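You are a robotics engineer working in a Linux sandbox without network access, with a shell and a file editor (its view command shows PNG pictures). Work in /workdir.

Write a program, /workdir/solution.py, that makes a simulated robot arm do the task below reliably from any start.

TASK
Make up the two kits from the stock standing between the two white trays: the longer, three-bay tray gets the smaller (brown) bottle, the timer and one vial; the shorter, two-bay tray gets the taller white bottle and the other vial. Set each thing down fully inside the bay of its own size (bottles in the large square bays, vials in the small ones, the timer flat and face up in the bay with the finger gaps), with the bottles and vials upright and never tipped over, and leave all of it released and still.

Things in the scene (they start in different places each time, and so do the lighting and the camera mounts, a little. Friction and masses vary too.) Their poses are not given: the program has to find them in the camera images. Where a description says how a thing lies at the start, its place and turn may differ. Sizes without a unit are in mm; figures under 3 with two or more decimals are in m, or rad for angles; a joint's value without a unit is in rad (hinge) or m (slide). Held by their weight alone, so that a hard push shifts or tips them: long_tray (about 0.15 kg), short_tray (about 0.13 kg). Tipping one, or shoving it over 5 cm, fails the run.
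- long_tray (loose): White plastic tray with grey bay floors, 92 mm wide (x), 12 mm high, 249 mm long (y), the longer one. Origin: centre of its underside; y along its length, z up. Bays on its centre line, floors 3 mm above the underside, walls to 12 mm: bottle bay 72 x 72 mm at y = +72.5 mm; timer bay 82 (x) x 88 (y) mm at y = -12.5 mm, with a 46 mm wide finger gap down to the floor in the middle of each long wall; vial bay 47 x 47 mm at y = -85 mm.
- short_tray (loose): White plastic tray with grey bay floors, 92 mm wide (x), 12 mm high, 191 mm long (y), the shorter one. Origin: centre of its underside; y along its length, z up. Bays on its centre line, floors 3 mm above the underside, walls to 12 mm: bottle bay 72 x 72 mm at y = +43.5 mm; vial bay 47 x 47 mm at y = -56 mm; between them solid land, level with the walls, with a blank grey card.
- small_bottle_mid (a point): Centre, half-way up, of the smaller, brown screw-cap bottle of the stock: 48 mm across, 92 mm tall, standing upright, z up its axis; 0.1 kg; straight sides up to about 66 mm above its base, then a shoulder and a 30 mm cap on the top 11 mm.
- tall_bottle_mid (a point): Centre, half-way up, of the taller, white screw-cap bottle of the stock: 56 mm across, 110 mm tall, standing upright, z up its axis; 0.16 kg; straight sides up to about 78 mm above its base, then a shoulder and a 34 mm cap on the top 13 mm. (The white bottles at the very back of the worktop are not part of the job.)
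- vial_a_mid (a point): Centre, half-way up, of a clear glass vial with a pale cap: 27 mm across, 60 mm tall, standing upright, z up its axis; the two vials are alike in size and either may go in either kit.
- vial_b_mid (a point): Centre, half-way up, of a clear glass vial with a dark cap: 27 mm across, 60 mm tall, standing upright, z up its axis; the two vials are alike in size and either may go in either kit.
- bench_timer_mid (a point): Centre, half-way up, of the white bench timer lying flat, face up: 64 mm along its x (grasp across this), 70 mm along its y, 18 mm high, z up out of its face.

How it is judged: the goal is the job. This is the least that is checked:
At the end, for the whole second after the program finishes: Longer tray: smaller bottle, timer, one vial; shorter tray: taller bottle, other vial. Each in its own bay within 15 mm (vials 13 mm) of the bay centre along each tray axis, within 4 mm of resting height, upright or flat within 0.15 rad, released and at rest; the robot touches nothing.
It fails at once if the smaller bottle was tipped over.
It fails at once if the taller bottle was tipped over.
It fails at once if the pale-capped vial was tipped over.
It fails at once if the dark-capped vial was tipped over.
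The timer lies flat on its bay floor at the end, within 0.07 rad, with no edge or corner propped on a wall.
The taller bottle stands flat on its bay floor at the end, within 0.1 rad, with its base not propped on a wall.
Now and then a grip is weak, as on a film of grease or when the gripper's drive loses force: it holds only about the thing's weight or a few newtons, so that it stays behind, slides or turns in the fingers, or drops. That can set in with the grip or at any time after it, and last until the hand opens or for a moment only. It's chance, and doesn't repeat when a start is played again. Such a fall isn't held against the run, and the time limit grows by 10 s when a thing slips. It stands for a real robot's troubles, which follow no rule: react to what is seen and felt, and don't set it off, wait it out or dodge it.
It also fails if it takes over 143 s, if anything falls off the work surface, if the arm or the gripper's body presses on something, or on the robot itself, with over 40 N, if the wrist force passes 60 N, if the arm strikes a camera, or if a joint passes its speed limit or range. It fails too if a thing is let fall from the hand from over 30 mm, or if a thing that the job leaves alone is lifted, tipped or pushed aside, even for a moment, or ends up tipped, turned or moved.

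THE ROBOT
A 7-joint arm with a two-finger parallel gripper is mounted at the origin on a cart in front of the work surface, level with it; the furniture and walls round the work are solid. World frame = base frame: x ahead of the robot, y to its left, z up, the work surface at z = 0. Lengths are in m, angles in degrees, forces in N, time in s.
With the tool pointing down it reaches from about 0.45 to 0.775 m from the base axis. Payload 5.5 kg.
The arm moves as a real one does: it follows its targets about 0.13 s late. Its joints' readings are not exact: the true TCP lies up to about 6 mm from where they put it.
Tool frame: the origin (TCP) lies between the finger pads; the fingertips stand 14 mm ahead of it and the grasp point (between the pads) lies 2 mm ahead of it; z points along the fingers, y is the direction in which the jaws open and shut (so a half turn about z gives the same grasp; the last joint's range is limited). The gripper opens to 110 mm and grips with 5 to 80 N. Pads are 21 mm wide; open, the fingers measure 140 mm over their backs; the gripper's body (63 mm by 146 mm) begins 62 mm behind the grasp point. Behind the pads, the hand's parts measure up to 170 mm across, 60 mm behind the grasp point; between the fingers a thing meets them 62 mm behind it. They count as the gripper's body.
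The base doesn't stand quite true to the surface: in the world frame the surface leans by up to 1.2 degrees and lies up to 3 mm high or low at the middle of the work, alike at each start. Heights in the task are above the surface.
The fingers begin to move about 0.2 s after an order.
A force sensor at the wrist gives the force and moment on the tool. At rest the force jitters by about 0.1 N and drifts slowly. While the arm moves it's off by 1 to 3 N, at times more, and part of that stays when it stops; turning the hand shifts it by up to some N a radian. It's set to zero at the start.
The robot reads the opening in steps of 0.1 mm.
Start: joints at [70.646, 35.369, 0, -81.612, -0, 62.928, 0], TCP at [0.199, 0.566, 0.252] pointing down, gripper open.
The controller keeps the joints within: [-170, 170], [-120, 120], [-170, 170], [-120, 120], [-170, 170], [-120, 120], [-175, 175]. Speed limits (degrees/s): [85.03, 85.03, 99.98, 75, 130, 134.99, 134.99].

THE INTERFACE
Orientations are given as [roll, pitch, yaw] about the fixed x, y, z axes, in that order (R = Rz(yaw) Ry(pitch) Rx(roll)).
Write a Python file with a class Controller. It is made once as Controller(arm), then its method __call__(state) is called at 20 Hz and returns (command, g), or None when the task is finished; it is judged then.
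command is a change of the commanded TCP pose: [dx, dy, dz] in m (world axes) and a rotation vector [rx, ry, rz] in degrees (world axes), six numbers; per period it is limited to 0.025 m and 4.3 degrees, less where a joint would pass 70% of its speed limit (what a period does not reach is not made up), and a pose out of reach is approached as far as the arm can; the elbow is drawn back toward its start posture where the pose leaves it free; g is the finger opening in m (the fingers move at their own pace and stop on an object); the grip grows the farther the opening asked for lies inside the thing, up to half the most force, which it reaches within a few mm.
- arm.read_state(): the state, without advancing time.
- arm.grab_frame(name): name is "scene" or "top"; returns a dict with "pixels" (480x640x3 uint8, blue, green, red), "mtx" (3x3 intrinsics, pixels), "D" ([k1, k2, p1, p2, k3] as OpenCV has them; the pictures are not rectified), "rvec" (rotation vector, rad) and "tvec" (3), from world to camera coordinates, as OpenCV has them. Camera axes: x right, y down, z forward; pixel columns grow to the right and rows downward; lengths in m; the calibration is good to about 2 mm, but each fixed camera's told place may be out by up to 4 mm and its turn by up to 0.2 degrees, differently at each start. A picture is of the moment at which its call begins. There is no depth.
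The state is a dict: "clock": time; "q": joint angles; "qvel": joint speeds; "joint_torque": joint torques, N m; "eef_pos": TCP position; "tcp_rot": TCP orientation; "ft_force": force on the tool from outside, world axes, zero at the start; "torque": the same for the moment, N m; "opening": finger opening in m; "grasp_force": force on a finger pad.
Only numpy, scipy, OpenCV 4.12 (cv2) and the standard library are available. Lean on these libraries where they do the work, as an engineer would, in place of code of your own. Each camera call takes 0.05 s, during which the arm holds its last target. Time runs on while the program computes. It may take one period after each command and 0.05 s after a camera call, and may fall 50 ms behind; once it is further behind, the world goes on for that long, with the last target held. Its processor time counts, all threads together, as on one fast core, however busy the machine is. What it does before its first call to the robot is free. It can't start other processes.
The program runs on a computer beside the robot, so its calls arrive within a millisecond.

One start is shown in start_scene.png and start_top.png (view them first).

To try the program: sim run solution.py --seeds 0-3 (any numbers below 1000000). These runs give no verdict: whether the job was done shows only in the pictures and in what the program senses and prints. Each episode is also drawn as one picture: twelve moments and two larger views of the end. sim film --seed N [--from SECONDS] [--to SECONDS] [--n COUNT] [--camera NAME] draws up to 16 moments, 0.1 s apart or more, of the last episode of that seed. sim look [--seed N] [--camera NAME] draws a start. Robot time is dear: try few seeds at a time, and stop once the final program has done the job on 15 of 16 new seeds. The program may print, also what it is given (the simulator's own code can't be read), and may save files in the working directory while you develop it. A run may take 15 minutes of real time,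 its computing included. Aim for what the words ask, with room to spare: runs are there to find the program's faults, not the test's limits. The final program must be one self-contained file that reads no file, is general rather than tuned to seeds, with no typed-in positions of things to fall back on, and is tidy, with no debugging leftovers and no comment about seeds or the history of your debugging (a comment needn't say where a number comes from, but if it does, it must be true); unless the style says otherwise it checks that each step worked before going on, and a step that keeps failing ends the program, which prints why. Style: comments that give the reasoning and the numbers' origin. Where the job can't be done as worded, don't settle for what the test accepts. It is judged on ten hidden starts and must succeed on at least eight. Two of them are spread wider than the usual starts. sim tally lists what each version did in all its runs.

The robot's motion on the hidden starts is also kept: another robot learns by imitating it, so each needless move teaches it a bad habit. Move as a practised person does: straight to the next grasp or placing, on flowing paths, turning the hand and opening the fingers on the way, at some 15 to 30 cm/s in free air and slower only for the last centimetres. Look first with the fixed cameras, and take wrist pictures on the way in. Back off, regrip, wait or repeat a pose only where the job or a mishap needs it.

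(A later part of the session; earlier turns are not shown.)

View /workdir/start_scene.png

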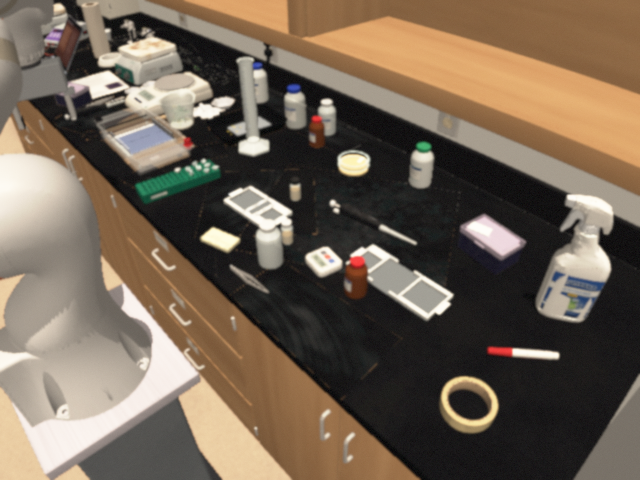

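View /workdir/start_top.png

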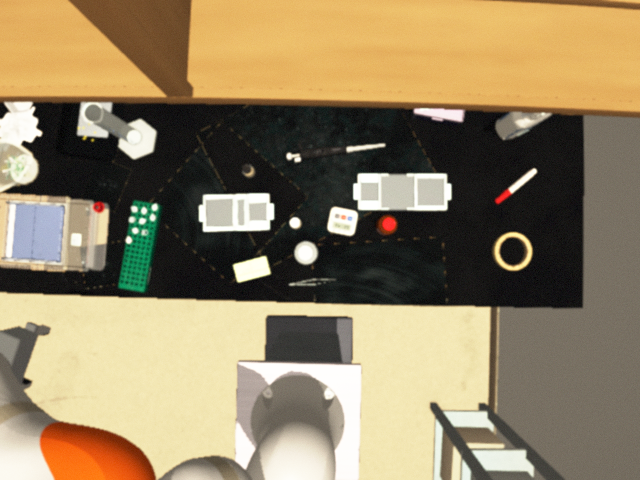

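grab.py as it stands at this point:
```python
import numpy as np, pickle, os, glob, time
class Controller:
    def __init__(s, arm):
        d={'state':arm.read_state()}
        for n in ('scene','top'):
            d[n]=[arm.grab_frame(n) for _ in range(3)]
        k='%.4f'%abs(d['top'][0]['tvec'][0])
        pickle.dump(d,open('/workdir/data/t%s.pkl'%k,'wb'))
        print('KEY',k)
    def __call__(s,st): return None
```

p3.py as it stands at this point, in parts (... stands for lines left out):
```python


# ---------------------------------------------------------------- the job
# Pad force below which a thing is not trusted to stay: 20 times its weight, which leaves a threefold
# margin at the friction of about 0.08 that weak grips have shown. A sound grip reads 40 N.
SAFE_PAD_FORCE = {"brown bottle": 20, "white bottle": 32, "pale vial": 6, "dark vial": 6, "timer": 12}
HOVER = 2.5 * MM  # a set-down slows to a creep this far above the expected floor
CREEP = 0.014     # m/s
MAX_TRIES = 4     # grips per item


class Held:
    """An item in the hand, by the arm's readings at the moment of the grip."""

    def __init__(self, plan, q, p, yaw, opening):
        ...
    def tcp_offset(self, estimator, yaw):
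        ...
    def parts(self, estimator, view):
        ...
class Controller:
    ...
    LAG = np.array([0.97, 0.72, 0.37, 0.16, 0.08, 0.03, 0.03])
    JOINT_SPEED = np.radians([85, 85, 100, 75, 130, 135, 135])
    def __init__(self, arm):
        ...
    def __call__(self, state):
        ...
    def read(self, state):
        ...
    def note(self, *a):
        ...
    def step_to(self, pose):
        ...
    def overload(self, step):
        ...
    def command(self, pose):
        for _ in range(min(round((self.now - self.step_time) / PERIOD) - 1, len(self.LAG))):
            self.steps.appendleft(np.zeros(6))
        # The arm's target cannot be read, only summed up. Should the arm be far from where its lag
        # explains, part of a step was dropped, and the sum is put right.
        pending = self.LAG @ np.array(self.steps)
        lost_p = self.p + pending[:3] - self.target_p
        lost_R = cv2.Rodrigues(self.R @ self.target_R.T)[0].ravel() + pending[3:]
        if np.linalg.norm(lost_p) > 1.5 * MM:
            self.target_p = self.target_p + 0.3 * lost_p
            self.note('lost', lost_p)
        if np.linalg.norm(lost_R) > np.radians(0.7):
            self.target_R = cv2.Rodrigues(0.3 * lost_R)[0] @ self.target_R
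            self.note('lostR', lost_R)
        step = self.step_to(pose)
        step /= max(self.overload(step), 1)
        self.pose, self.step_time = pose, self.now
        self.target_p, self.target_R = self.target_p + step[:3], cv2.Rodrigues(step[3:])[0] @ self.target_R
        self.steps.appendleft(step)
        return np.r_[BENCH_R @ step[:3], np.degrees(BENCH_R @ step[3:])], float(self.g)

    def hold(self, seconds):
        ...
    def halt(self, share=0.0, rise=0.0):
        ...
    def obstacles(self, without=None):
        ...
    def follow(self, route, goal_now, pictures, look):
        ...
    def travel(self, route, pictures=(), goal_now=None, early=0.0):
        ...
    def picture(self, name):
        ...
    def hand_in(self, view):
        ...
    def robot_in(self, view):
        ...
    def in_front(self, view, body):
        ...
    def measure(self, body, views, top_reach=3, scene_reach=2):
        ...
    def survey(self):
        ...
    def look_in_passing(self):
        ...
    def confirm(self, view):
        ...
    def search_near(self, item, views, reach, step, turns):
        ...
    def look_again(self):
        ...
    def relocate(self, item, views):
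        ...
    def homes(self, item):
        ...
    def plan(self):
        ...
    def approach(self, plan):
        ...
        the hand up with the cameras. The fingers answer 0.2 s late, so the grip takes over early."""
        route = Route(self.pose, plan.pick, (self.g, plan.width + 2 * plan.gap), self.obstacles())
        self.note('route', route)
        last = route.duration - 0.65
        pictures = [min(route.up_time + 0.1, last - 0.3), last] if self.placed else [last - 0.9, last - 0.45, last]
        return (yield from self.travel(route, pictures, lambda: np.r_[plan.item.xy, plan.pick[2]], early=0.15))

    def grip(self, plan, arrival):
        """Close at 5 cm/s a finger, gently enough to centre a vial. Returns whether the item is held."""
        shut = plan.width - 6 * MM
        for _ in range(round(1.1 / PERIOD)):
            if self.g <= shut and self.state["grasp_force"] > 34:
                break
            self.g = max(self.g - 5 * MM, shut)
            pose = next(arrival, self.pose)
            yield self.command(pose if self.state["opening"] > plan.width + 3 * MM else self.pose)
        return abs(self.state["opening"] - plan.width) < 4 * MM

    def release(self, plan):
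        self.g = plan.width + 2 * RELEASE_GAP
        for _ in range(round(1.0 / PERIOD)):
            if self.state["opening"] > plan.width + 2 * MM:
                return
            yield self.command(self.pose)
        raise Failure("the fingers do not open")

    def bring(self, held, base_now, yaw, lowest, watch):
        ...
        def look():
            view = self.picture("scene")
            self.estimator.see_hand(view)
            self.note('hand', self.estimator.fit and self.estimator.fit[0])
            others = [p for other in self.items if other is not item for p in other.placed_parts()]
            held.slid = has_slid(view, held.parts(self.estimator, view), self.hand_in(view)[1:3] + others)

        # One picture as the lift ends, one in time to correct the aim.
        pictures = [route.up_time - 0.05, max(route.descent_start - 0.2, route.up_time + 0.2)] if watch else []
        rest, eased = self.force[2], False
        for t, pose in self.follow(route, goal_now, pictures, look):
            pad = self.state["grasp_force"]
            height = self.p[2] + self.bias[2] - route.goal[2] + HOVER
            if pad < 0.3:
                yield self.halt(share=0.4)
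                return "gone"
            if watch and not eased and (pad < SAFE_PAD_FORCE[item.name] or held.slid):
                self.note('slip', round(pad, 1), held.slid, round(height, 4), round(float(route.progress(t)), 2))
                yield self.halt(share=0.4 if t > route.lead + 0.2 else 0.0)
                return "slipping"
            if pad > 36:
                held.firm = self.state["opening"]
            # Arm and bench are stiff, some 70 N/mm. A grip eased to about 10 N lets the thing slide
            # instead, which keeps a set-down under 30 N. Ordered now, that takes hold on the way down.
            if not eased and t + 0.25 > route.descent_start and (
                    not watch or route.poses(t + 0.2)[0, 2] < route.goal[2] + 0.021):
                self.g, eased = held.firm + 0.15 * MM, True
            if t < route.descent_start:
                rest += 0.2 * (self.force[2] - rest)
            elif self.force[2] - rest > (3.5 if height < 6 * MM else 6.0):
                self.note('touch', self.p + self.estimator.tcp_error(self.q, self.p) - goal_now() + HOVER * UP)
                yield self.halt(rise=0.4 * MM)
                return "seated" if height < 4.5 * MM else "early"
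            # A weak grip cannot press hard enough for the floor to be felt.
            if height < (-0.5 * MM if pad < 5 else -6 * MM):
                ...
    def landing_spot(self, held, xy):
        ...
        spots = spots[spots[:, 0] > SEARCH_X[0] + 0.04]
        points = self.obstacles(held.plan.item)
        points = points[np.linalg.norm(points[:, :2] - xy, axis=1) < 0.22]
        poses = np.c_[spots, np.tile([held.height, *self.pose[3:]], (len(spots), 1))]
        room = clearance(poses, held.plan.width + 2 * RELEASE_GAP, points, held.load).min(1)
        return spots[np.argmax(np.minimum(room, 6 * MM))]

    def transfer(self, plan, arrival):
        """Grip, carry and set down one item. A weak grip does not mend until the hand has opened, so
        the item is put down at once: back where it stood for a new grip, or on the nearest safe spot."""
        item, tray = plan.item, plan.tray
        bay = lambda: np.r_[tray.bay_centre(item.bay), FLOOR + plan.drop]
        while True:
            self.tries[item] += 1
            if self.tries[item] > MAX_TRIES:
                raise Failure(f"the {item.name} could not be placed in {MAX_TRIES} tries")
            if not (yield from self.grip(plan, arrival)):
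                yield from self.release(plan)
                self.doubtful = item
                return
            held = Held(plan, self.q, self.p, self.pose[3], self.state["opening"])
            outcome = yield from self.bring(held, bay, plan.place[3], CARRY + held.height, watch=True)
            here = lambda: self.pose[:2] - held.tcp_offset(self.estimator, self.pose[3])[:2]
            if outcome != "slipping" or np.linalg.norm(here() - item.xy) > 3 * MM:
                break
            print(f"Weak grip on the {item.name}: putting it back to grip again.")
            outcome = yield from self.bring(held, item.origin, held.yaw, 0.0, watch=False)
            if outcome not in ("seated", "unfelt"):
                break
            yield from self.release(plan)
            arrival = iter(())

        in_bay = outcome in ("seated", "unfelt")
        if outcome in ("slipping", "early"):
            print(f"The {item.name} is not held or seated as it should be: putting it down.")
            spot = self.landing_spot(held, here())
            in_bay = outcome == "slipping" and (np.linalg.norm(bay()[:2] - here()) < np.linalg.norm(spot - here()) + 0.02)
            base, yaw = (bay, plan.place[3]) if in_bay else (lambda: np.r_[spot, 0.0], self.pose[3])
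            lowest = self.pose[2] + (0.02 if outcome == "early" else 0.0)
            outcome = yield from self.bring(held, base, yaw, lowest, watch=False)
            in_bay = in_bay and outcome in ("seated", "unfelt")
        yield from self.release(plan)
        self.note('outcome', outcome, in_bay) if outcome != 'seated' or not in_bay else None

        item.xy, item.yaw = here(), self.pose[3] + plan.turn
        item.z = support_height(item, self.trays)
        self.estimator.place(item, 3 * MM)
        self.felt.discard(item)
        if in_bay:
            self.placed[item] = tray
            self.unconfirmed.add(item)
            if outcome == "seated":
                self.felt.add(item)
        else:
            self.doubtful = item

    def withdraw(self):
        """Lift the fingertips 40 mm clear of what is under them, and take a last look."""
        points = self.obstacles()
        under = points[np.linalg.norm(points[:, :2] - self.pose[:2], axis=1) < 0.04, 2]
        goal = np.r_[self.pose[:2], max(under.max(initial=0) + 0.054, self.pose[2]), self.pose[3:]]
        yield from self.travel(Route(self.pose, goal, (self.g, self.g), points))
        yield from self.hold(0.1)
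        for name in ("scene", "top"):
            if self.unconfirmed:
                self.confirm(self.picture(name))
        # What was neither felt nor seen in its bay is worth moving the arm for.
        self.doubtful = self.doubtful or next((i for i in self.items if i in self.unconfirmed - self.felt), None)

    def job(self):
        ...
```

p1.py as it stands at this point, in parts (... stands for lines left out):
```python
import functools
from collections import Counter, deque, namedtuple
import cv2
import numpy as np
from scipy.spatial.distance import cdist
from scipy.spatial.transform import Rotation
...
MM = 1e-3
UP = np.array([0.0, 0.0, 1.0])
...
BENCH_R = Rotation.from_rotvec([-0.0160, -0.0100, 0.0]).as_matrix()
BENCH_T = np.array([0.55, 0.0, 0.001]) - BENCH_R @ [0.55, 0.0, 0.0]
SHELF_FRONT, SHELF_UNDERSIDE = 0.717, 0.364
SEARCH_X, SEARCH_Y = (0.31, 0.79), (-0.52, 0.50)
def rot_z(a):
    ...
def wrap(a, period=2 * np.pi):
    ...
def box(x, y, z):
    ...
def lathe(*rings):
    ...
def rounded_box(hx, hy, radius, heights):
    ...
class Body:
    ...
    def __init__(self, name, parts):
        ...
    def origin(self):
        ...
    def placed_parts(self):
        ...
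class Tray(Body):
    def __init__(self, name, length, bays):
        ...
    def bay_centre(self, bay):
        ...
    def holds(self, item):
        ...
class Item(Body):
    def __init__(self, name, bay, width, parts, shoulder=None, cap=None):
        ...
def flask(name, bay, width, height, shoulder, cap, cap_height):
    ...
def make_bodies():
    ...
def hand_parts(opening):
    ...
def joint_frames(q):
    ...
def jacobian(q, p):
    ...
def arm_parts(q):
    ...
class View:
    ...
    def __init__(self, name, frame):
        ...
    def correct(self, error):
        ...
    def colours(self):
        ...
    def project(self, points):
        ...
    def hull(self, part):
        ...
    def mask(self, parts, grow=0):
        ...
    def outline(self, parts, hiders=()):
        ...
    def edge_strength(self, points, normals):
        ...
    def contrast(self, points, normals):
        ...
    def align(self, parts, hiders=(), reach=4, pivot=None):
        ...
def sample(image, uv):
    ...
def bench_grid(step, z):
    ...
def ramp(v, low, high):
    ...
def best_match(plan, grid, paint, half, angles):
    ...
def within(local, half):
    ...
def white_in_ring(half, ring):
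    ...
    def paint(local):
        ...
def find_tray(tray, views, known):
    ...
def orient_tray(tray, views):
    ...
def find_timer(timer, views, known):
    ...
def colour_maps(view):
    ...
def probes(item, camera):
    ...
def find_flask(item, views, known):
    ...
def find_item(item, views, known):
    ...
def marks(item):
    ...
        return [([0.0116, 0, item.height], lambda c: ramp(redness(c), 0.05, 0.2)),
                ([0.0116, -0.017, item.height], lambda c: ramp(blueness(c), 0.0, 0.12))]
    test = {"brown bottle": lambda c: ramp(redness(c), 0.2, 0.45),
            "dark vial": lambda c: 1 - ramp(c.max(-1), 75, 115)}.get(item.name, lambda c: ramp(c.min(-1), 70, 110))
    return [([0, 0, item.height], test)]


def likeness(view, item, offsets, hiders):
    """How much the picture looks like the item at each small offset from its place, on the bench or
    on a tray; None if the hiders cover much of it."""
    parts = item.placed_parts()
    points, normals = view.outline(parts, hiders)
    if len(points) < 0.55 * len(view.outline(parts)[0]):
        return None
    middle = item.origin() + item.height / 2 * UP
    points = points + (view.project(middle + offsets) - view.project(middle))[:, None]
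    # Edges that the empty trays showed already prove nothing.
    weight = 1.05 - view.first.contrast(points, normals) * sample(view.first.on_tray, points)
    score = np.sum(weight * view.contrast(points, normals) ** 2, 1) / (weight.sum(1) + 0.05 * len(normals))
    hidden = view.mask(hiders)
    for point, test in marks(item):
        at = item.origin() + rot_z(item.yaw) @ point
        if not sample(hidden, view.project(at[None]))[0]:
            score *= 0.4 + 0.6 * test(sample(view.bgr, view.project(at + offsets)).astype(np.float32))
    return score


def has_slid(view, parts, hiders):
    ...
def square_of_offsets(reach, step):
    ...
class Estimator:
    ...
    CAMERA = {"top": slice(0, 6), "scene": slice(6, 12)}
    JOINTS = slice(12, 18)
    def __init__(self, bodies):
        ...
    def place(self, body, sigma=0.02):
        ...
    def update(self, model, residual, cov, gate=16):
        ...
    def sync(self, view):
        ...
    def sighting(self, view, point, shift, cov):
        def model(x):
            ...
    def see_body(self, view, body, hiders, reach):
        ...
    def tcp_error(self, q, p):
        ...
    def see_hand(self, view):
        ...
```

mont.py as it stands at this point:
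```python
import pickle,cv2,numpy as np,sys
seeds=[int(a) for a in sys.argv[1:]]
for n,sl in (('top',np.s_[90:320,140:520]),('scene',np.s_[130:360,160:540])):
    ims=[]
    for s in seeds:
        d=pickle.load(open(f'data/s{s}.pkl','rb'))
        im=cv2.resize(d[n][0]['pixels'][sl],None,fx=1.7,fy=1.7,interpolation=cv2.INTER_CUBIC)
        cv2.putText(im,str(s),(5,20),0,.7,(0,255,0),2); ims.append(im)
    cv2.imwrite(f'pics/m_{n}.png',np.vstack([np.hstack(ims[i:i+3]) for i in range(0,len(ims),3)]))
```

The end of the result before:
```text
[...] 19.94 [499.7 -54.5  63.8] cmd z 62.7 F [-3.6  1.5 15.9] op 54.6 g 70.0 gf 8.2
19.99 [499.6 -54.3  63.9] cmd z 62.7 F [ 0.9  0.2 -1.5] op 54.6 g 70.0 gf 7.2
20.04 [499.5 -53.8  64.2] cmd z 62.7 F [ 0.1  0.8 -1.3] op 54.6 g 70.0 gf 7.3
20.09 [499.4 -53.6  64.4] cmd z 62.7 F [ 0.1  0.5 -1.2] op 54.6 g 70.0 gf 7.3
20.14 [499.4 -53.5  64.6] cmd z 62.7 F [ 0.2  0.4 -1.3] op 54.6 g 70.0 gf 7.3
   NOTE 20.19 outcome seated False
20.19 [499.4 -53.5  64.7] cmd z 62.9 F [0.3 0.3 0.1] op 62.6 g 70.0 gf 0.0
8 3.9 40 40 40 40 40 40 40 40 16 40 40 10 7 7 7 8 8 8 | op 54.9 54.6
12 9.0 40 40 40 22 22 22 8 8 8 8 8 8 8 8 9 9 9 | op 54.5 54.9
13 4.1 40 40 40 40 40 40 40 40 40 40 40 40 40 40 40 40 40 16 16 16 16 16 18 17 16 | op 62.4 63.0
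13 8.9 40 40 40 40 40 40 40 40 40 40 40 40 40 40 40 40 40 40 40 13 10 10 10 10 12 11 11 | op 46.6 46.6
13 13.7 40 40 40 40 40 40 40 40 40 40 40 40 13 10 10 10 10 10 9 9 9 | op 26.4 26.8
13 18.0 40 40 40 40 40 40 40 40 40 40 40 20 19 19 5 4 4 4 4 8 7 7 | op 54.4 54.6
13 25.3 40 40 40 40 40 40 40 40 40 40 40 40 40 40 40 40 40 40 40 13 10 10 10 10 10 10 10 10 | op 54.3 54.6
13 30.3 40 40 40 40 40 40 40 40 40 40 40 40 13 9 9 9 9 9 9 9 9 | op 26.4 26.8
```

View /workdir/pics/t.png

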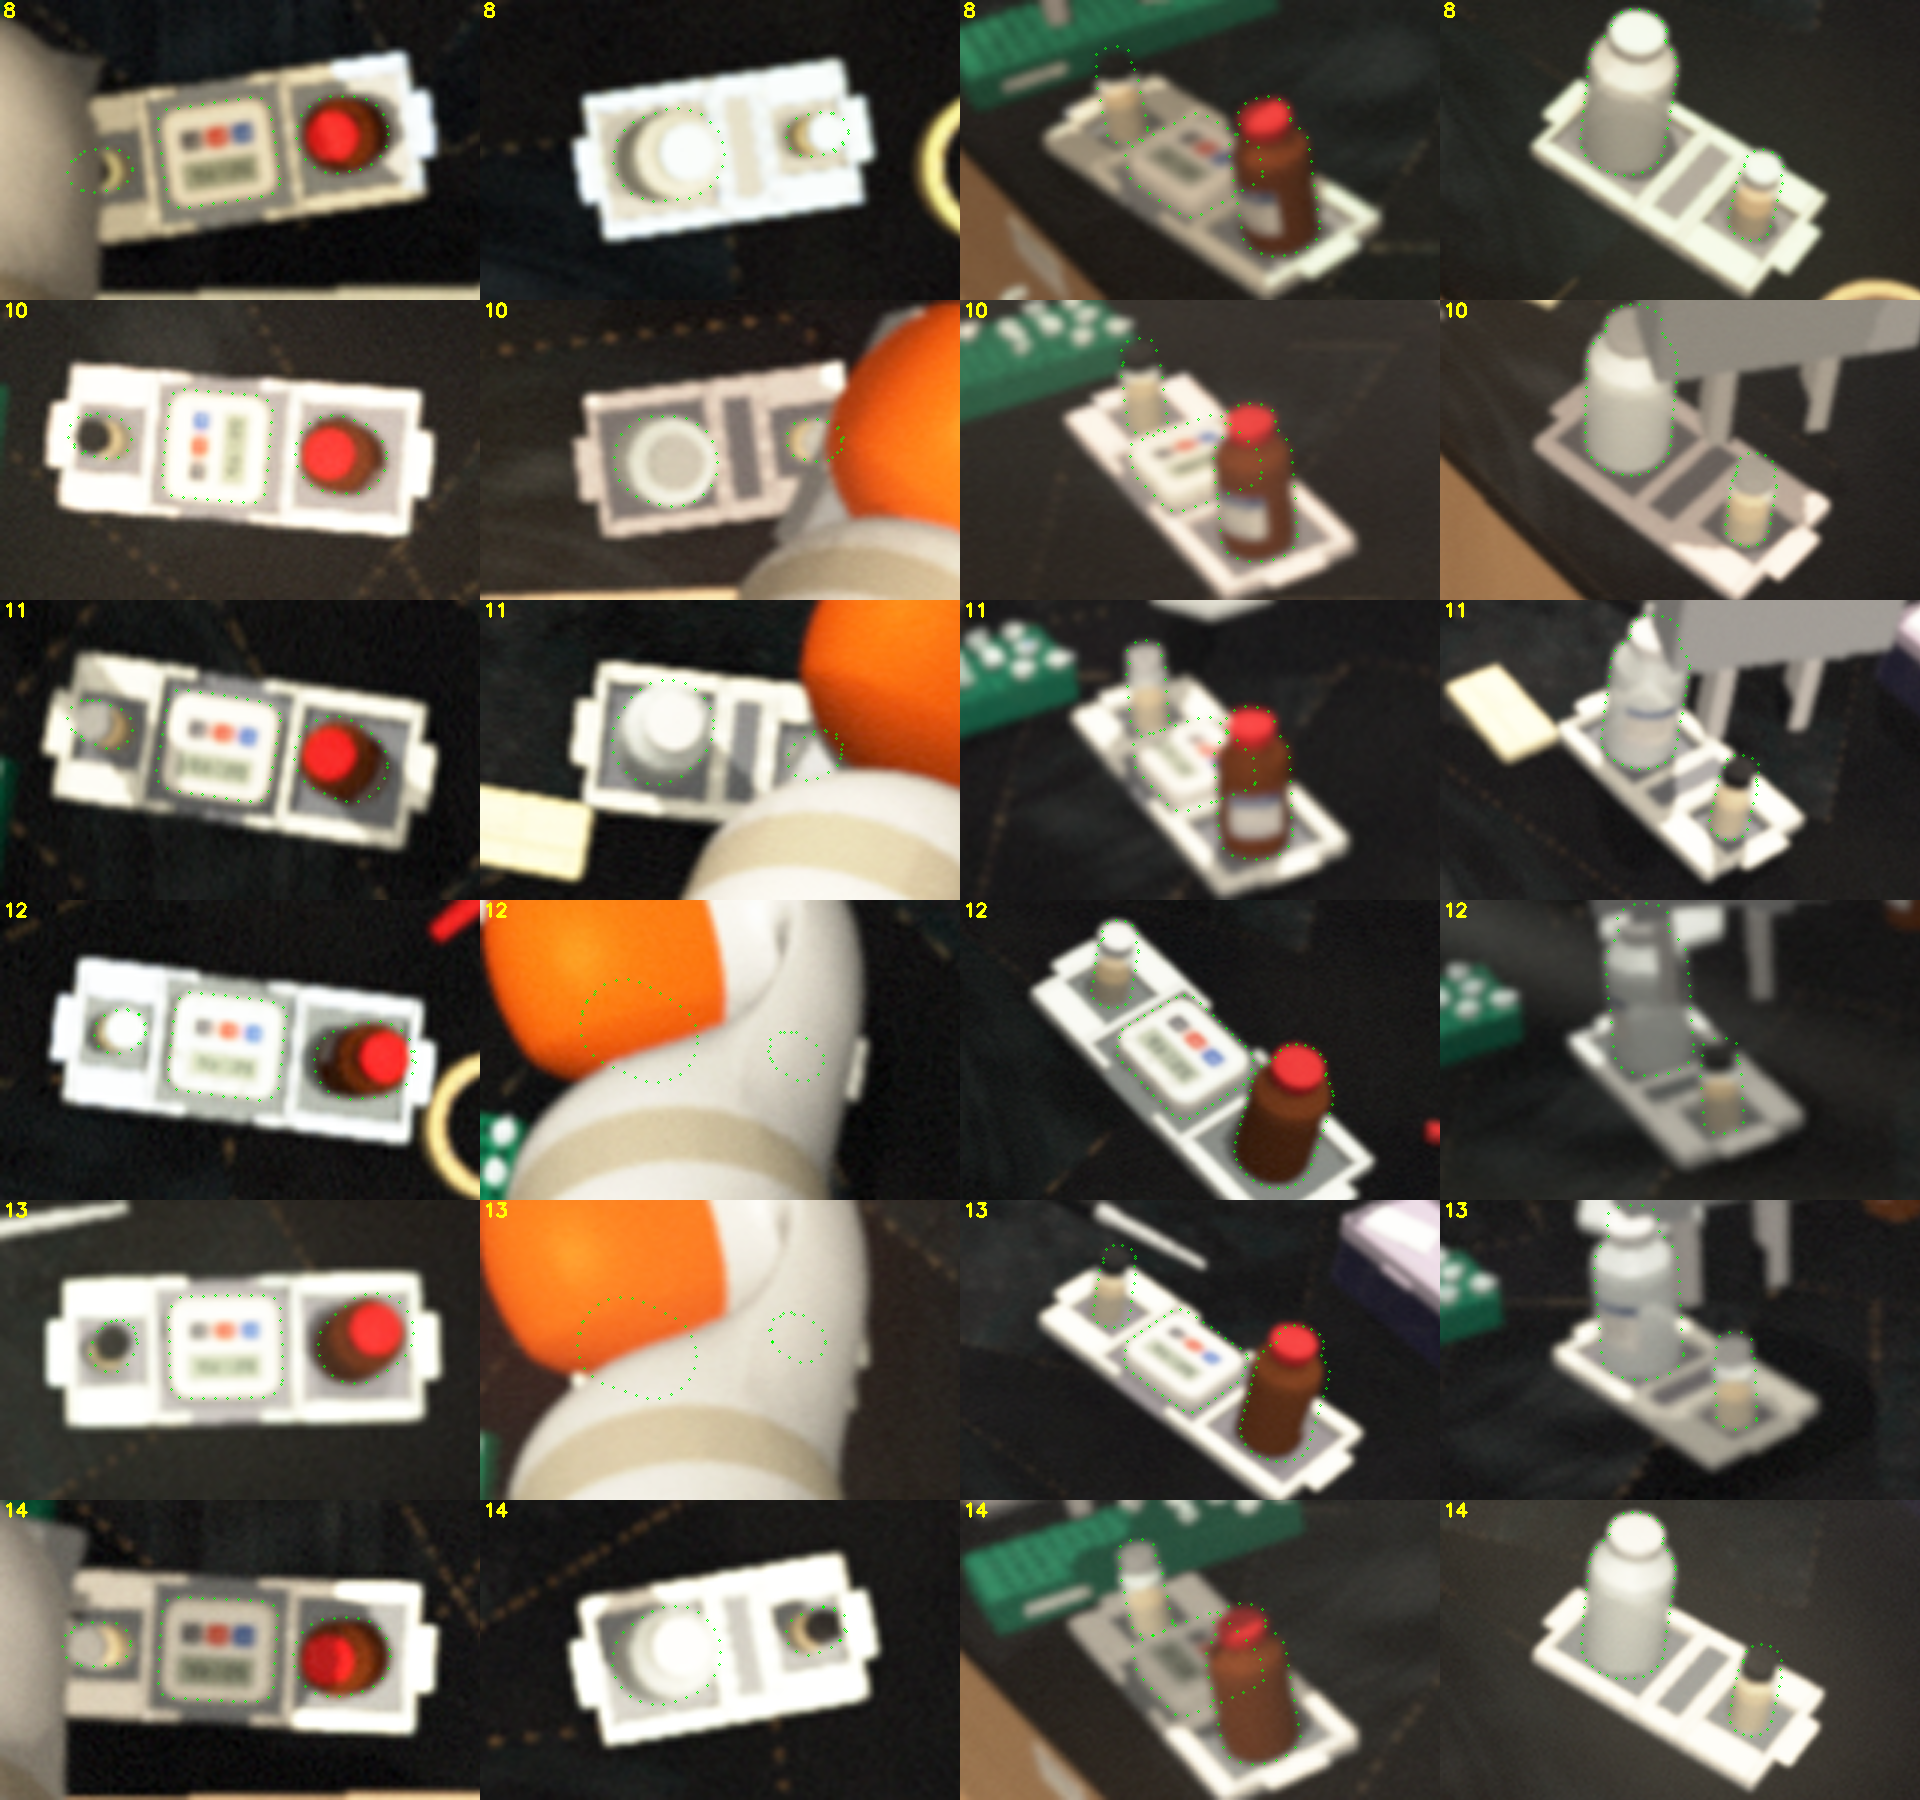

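```bash
cd /workdir; python3 - <<'E'
s=open('p3.py').read()
a=s.index('# Pad force below');b=s.index('HOVER =')
s=s[:a]+'''# A sound grip reads 40 N on a pad. Weak grips show as less, with friction as low as 0.04, so below
# these forces (some 30 times the weight) a thing is not trusted to stay.
FIRM = 36
SAFE_PAD_FORCE = {"brown bottle": 30, "white bottle": FIRM, "pale vial": 10, "dark vial": 10, "timer": 20}
'''+s[b:]
s=s.replace("if pad > 36:","if pad > FIRM:")
s=s.replace('''        if np.linalg.norm(lost_p) > 1.5 * MM:
''','''        setting_down = 0.3 < self.state["grasp_force"] < FIRM  # contact also holds the arm back
        if np.linalg.norm(lost_p) > (2 * MM if setting_down else 0.4 * MM + 0.12 * np.abs(self.steps)[:, :3].max()):
''')
s=s.replace("(-0.5 * MM if pad < 5 else -6 * MM)","(-0.5 * MM if pad < 5 else -2.5 * MM)")
s=s.replace("# A weak grip cannot press hard enough for the floor to be felt.","# A weak grip cannot press hard enough for the floor to be felt; nor may the creep go on\n            # until the fingertips, 5 mm above the timer's underside, meet it.")
a=s.index('    def grip(');b=s.index('    def release')
s=s[:a]+'''    def grip(self, plan, arrival):
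        """Close at 5 cm/s a finger, gently enough to centre a vial, while the arm makes its last
        millimetres. Returns whether something of the right width is between the pads."""
        shut, pressing = plan.width - 6 * MM, 0
        for _ in range(round(1.1 / PERIOD)):
            pressing += self.state["grasp_force"] > 0.3
            if self.g <= shut and (self.state["grasp_force"] > FIRM or pressing > 3):
                break
            self.g = max(self.g - 5 * MM, shut)
            pose = next(arrival, self.pose)
            yield self.command(pose if self.state["opening"] > plan.width + 3 * MM else self.pose)
        return abs(self.state["opening"] - plan.width) < 4 * MM

'''+s[b:]
a=s.index('    def transfer');b=s.index('    def withdraw')
s=s[:a]+'''    def carry(self, held):
        """Take the item to its bay and let go. If the grip weakens, or the item meets something above
        the floor, put it down on the nearest safe spot instead. Returns whether it went to the bay,
        and how the set-down ended."""
        plan, item = held.plan, held.plan.item
        bay = lambda: np.r_[plan.tray.bay_centre(item.bay), FLOOR + plan.drop]
        here = lambda: self.pose[:2] - held.tcp_offset(self.estimator, self.pose[3])[:2]
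        outcome = yield from self.bring(held, bay, plan.place[3], CARRY + held.height, watch=True)
        to_bay = outcome != "gone"
        if outcome in ("slipping", "early"):
            print(f"The {item.name} {'is slipping' if outcome == 'slipping' else 'stands too high'}: putting it down.")
            just_lifted = np.linalg.norm(here() - item.xy) < 3 * MM
            spot = item.origin() if just_lifted else np.r_[self.landing_spot(held, here()), 0.0]
            to_bay = outcome == "slipping" and not just_lifted and (
                np.linalg.norm(bay()[:2] - here()) < np.linalg.norm(spot[:2] - here()) + 0.02)
            base, yaw = (bay, plan.place[3]) if to_bay else (lambda: spot, self.pose[3])
            lowest = self.pose[2] + (0.02 if outcome == "early" else 0.0)
            outcome = yield from self.bring(held, base, yaw, lowest, watch=False)
        yield from self.release(plan)
        item.xy, item.yaw = here(), self.pose[3] + plan.turn
        item.z = support_height(item, self.trays)
        self.estimator.place(item, 3 * MM)
        return to_bay, outcome

    def stands_between_fingers(self, item):
        """Whether the scene camera shows the item upright where it has just been let go."""
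        view = self.picture("scene")
        score = likeness(view, item, square_of_offsets(2 * MM, 1 * MM),
                         self.in_front(view, item) + self.hand_in(view)[1:3], least_visible=0.3)
        self.note('between', None if score is None else round(score.max(), 2))
        return score is not None and score.max() > 0.5

    def transfer(self, plan, arrival):
        """Grip, carry and set down one item. After a weak grip it is gripped afresh where it was put
        down, unless it has to be looked for first."""
        item = plan.item
        self.felt.discard(item)
        while True:
            self.tries[item] += 1
            if self.tries[item] > MAX_TRIES:
                raise Failure(f"the {item.name} could not be placed in {MAX_TRIES} tries")
            caught = yield from self.grip(plan, arrival)
            if caught and self.state["grasp_force"] > FIRM:
                held = Held(plan, self.q, self.p, self.pose[3], self.state["opening"])
                to_bay, outcome = yield from self.carry(held)
                self.note('outcome', outcome, to_bay) if outcome != 'seated' or not to_bay else None
                if to_bay and outcome in ("seated", "unfelt"):
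                    self.placed[item] = plan.tray
                    self.unconfirmed.add(item)
                    if outcome == "seated":
                        self.felt.add(item)
                    return
                caught = not to_bay and outcome != "gone" and self.stands_between_fingers(item)
                plan = plan._replace(pick=np.r_[self.pose[:2], item.z + held.height, self.pose[3:]])
            else:
                print(f"No firm grip on the {item.name}: opening again.")
                yield from self.release(plan)
            if not caught:
                self.doubtful = item
                return
            arrival = yield from self.travel(Route(self.pose, plan.pick, (self.g, self.g), self.obstacles()), early=0.15)

'''+s[b:]
s=s.replace("MAX_TRIES = 4 ","MAX_TRIES = 5 ")
open('p3.py','w').write(s)
s=open('p1.py').read()
s=s.replace("def likeness(view, item, offsets, hiders):","def likeness(view, item, offsets, hiders, least_visible=0.55):").replace("len(points) < 0.55 * len","len(points) < least_visible * len")
open('p1.py','w').write(s)
E
cat > grab.py <<'E'
import numpy as np, pickle, zlib
class Controller:
    def __init__(s, arm):
        d={'state':arm.read_state()}
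        for n in ('scene','top'): d[n]=[arm.grab_frame(n)]
        k='%08x'%zlib.crc32(np.array(d['top'][0]['tvec']).tobytes())
        pickle.dump(d,open('/workdir/data/%s.pkl'%k,'wb')); print('KEY',k)
    def __call__(s,st): return None
E
sim run grab.py --seeds 100-139 > g.txt; awk '/^seed [0-9]+: /{s=$2;gsub(":","",s)} /KEY/{print "mv data/"$2".pkl data/s"s".pkl"}' g.txt | sh
cat > fake2.py <<'E'
import sys,pickle,time,numpy as np
exec(open('p1.py').read()+open('p2.py').read()+open('p3.py').read())
def dry(c):
    out=[];pl=c.plan()
    for p in pl:
        p=nearest_half_turn(p,c.pose[3]);it=p.item
        r=Route(c.pose,p.pick,(c.g,p.width+2*p.gap),c.obstacles())
        g=p.pick[2];r2=Route(p.pick,p.place+[0,0,.003,0,0],(p.width,p.width),c.obstacles(it),(it,g,p.turn),CARRY+g,.22)
        room=clearance([p.pick],p.width+2*p.gap,c.obstacles(it)).min()
        h=r2.height-g
        if p.cost>6 or h>.05 or room<.005 or p.drop>0 or p.width==.07 or abs(p.pick[3]-c.pose[3])>1.7: out.append('%s c%.1f h%.0f room%.0f w%.0f drop%.0f tilt%.0f dyaw%.0f'%(it.name,p.cost,h*1e3,room*1e3,p.width*1e3,p.drop*1e3,np.degrees(p.pick[4]),np.degrees(p.pick[3]-c.pose[3])))
        c.pose=p.place;c.g=p.width+2*RELEASE_GAP;it.xy,it.z,it.yaw=p.place[:2],FLOOR,p.place[3]+p.turn
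    return out
def make(s):
    d=pickle.load(open(f'data/s{s}.pkl','rb'))
    class A:
        def read_state(a): return d['state']
        def grab_frame(a,n): return d[n][0]
    return Controller(A())
if __name__=='__main__':
  ims=[];ALL=[]
  for s in [int(a) for a in sys.argv[1:]]:
    c=make(s);sc=[];c.note=lambda k,*a: sc.append(a[1]) if k=='score' else None
    try:
        c.survey();v=c.first['top'];im=cv2.resize(v.bgr[90:320,140:520],None,fx=1.25,fy=1.25)
        for q in v.project(c.clutter): cv2.circle(im,tuple(((q-[140,90])*1.25).astype(int)),0,(255,0,255))
        for b in c.trays+c.items:
            for q in v.outline(b.placed_parts())[0]: cv2.circle(im,tuple(((q-[140,90])*1.25+.6).astype(int)),0,(0,255,0))
        for t in c.trays: cv2.circle(im,tuple(((v.project(np.r_[t.bay_centre('vial'),0])-[140,90])*1.25).astype(int)),3,(0,0,255),-1)
        cv2.putText(im,str(s),(5,20),0,.7,(0,255,255),2);ims.append(im)
        ALL.append([[*b.xy,np.degrees(wrap(b.yaw,np.pi))] for b in c.trays+c.items])
        print(s,np.round(sc,2),*dry(c))
    except Failure as e: print(s,'FAIL',e)
  while len(ims)%4: ims.append(ims[0]*0)
  for k in range(0,len(ims),20): cv2.imwrite(f'pics/t{k//20}.png',np.vstack([np.hstack(ims[i:i+4]) for i in range(k,min(k+20,len(ims)),4)]))
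  np.set_printoptions(suppress=True,precision=3);print(np.c_[np.min(ALL,0),np.max(ALL,0)])
E
python3 fake2.py $(seq 100 139)
```

View /workdir/pics/t0.png

View /workdir/pics/t1.png

```text
100 [0.5  0.97 1.   0.93 0.67] dark vial c4.0 h69 room17 w27 drop0 tilt0 dyaw15
101 [0.84 0.98 1.   1.   0.74] brown bottle c3.4 h69 room18 w48 drop0 tilt0 dyaw-31
102 [0.88 0.99 0.99 0.98 0.81]
103 [0.89 0.94 0.99 0.75 0.44]
104 [0.81 0.97 1.   1.   0.83]
105 [0.76 0.98 1.   0.97 0.71] timer c4.6 h69 room49 w64 drop0 tilt0 dyaw11
106 [0.78 0.89 0.98 0.98 0.93]
107 [0.88 0.78 0.94 0.56 0.71]
108 [0.7  0.96 1.   0.95 0.76] white bottle c6.0 h30 room36 w56 drop0 tilt0 dyaw-11
109 [0.4  0.83 0.99 0.72 0.73] timer c5.0 h69 room37 w64 drop0 tilt-17 dyaw35
110 [0.72 0.81 1.   0.78 0.52] white bottle c4.3 h69 room36 w56 drop0 tilt0 dyaw-30
111 [1.   0.7  1.   0.95 0.73]
112 [0.93 0.91 0.97 0.77 0.64]
113 [1.   0.99 1.   0.98 0.77] timer c4.4 h69 room15 w64 drop0 tilt0 dyaw53
114 [0.68 0.96 1.   0.97 0.48]
115 [0.79 0.96 0.98 0.86 0.59]
116 [0.77 1.   0.99 0.99 0.7 ]
117 [0.96 0.6  0.96 0.97 0.71]
118 [0.58 0.95 1.   0.99 0.7 ]
119 [1.   0.89 0.99 0.97 0.67]
120 [0.75 0.99 0.99 0.94 0.64]
121 [0.95 1.   0.96 0.97 0.8 ]
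122 [0.66 1.   1.   0.76 0.85]
123 [0.98 1.   0.99 0.88 0.57]
124 [0.38 0.88 1.   0.99 0.51] white bottle c4.1 h69 room27 w56 drop0 tilt0 dyaw-11 timer c4.0 h82 room34 w64 drop0 tilt0 dyaw38
125 [0.86 0.9  1.   0.98 0.88]
126 [0.98 0.81 1.   0.83 0.73]
127 [0.97 0.98 0.99 0.96 0.87] timer c4.1 h69 room62 w64 drop0 tilt0 dyaw17
128 [0.79 1.   1.   0.96 0.61]
129 [0.77 0.95 1.   0.92 0.56] timer c5.4 h69 room30 w64 drop0 tilt0 dyaw28
130 [0.56 0.93 1.   0.87 0.6 ]
131 [0.62 0.95 1.   0.89 0.79]
132 [0.99 0.98 0.98 0.95 0.64] white bottle c4.0 h69 room27 w56 drop0 tilt0 dyaw-52
133 [0.93 0.98 1.   0.99 0.8 ]
134 [0.89 0.55 1.   0.93 0.33]
135 [1.   1.   1.   1.   0.93]
136 [0.99 1.   0.96 0.62 0.69]
137 [0.82 0.7  1.   0.88 0.58] timer c5.2 h69 room13 w64 drop0 tilt0 dyaw5
138 [1.   1.   1.   1.   0.72]
139 [0.98 0.99 1.   1.   0.68] timer c13.1 h30 room4 w70 drop0 tilt9 dyaw-71
[[  0.373  -0.377  -8.291   0.627   0.248   8.462]
 [  0.378  -0.375  -8.367   0.622   0.258   8.411]
 [  0.397  -0.322  -0.      0.64    0.139   0.   ]
 [  0.381  -0.317  -0.      0.656   0.182   0.   ]
 [  0.366  -0.327 -32.895   0.658   0.182  16.563]
 [  0.38   -0.303  -0.      0.658   0.208   0.   ]
 [  0.392  -0.326  -0.      0.709   0.193   0.   ]]
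```

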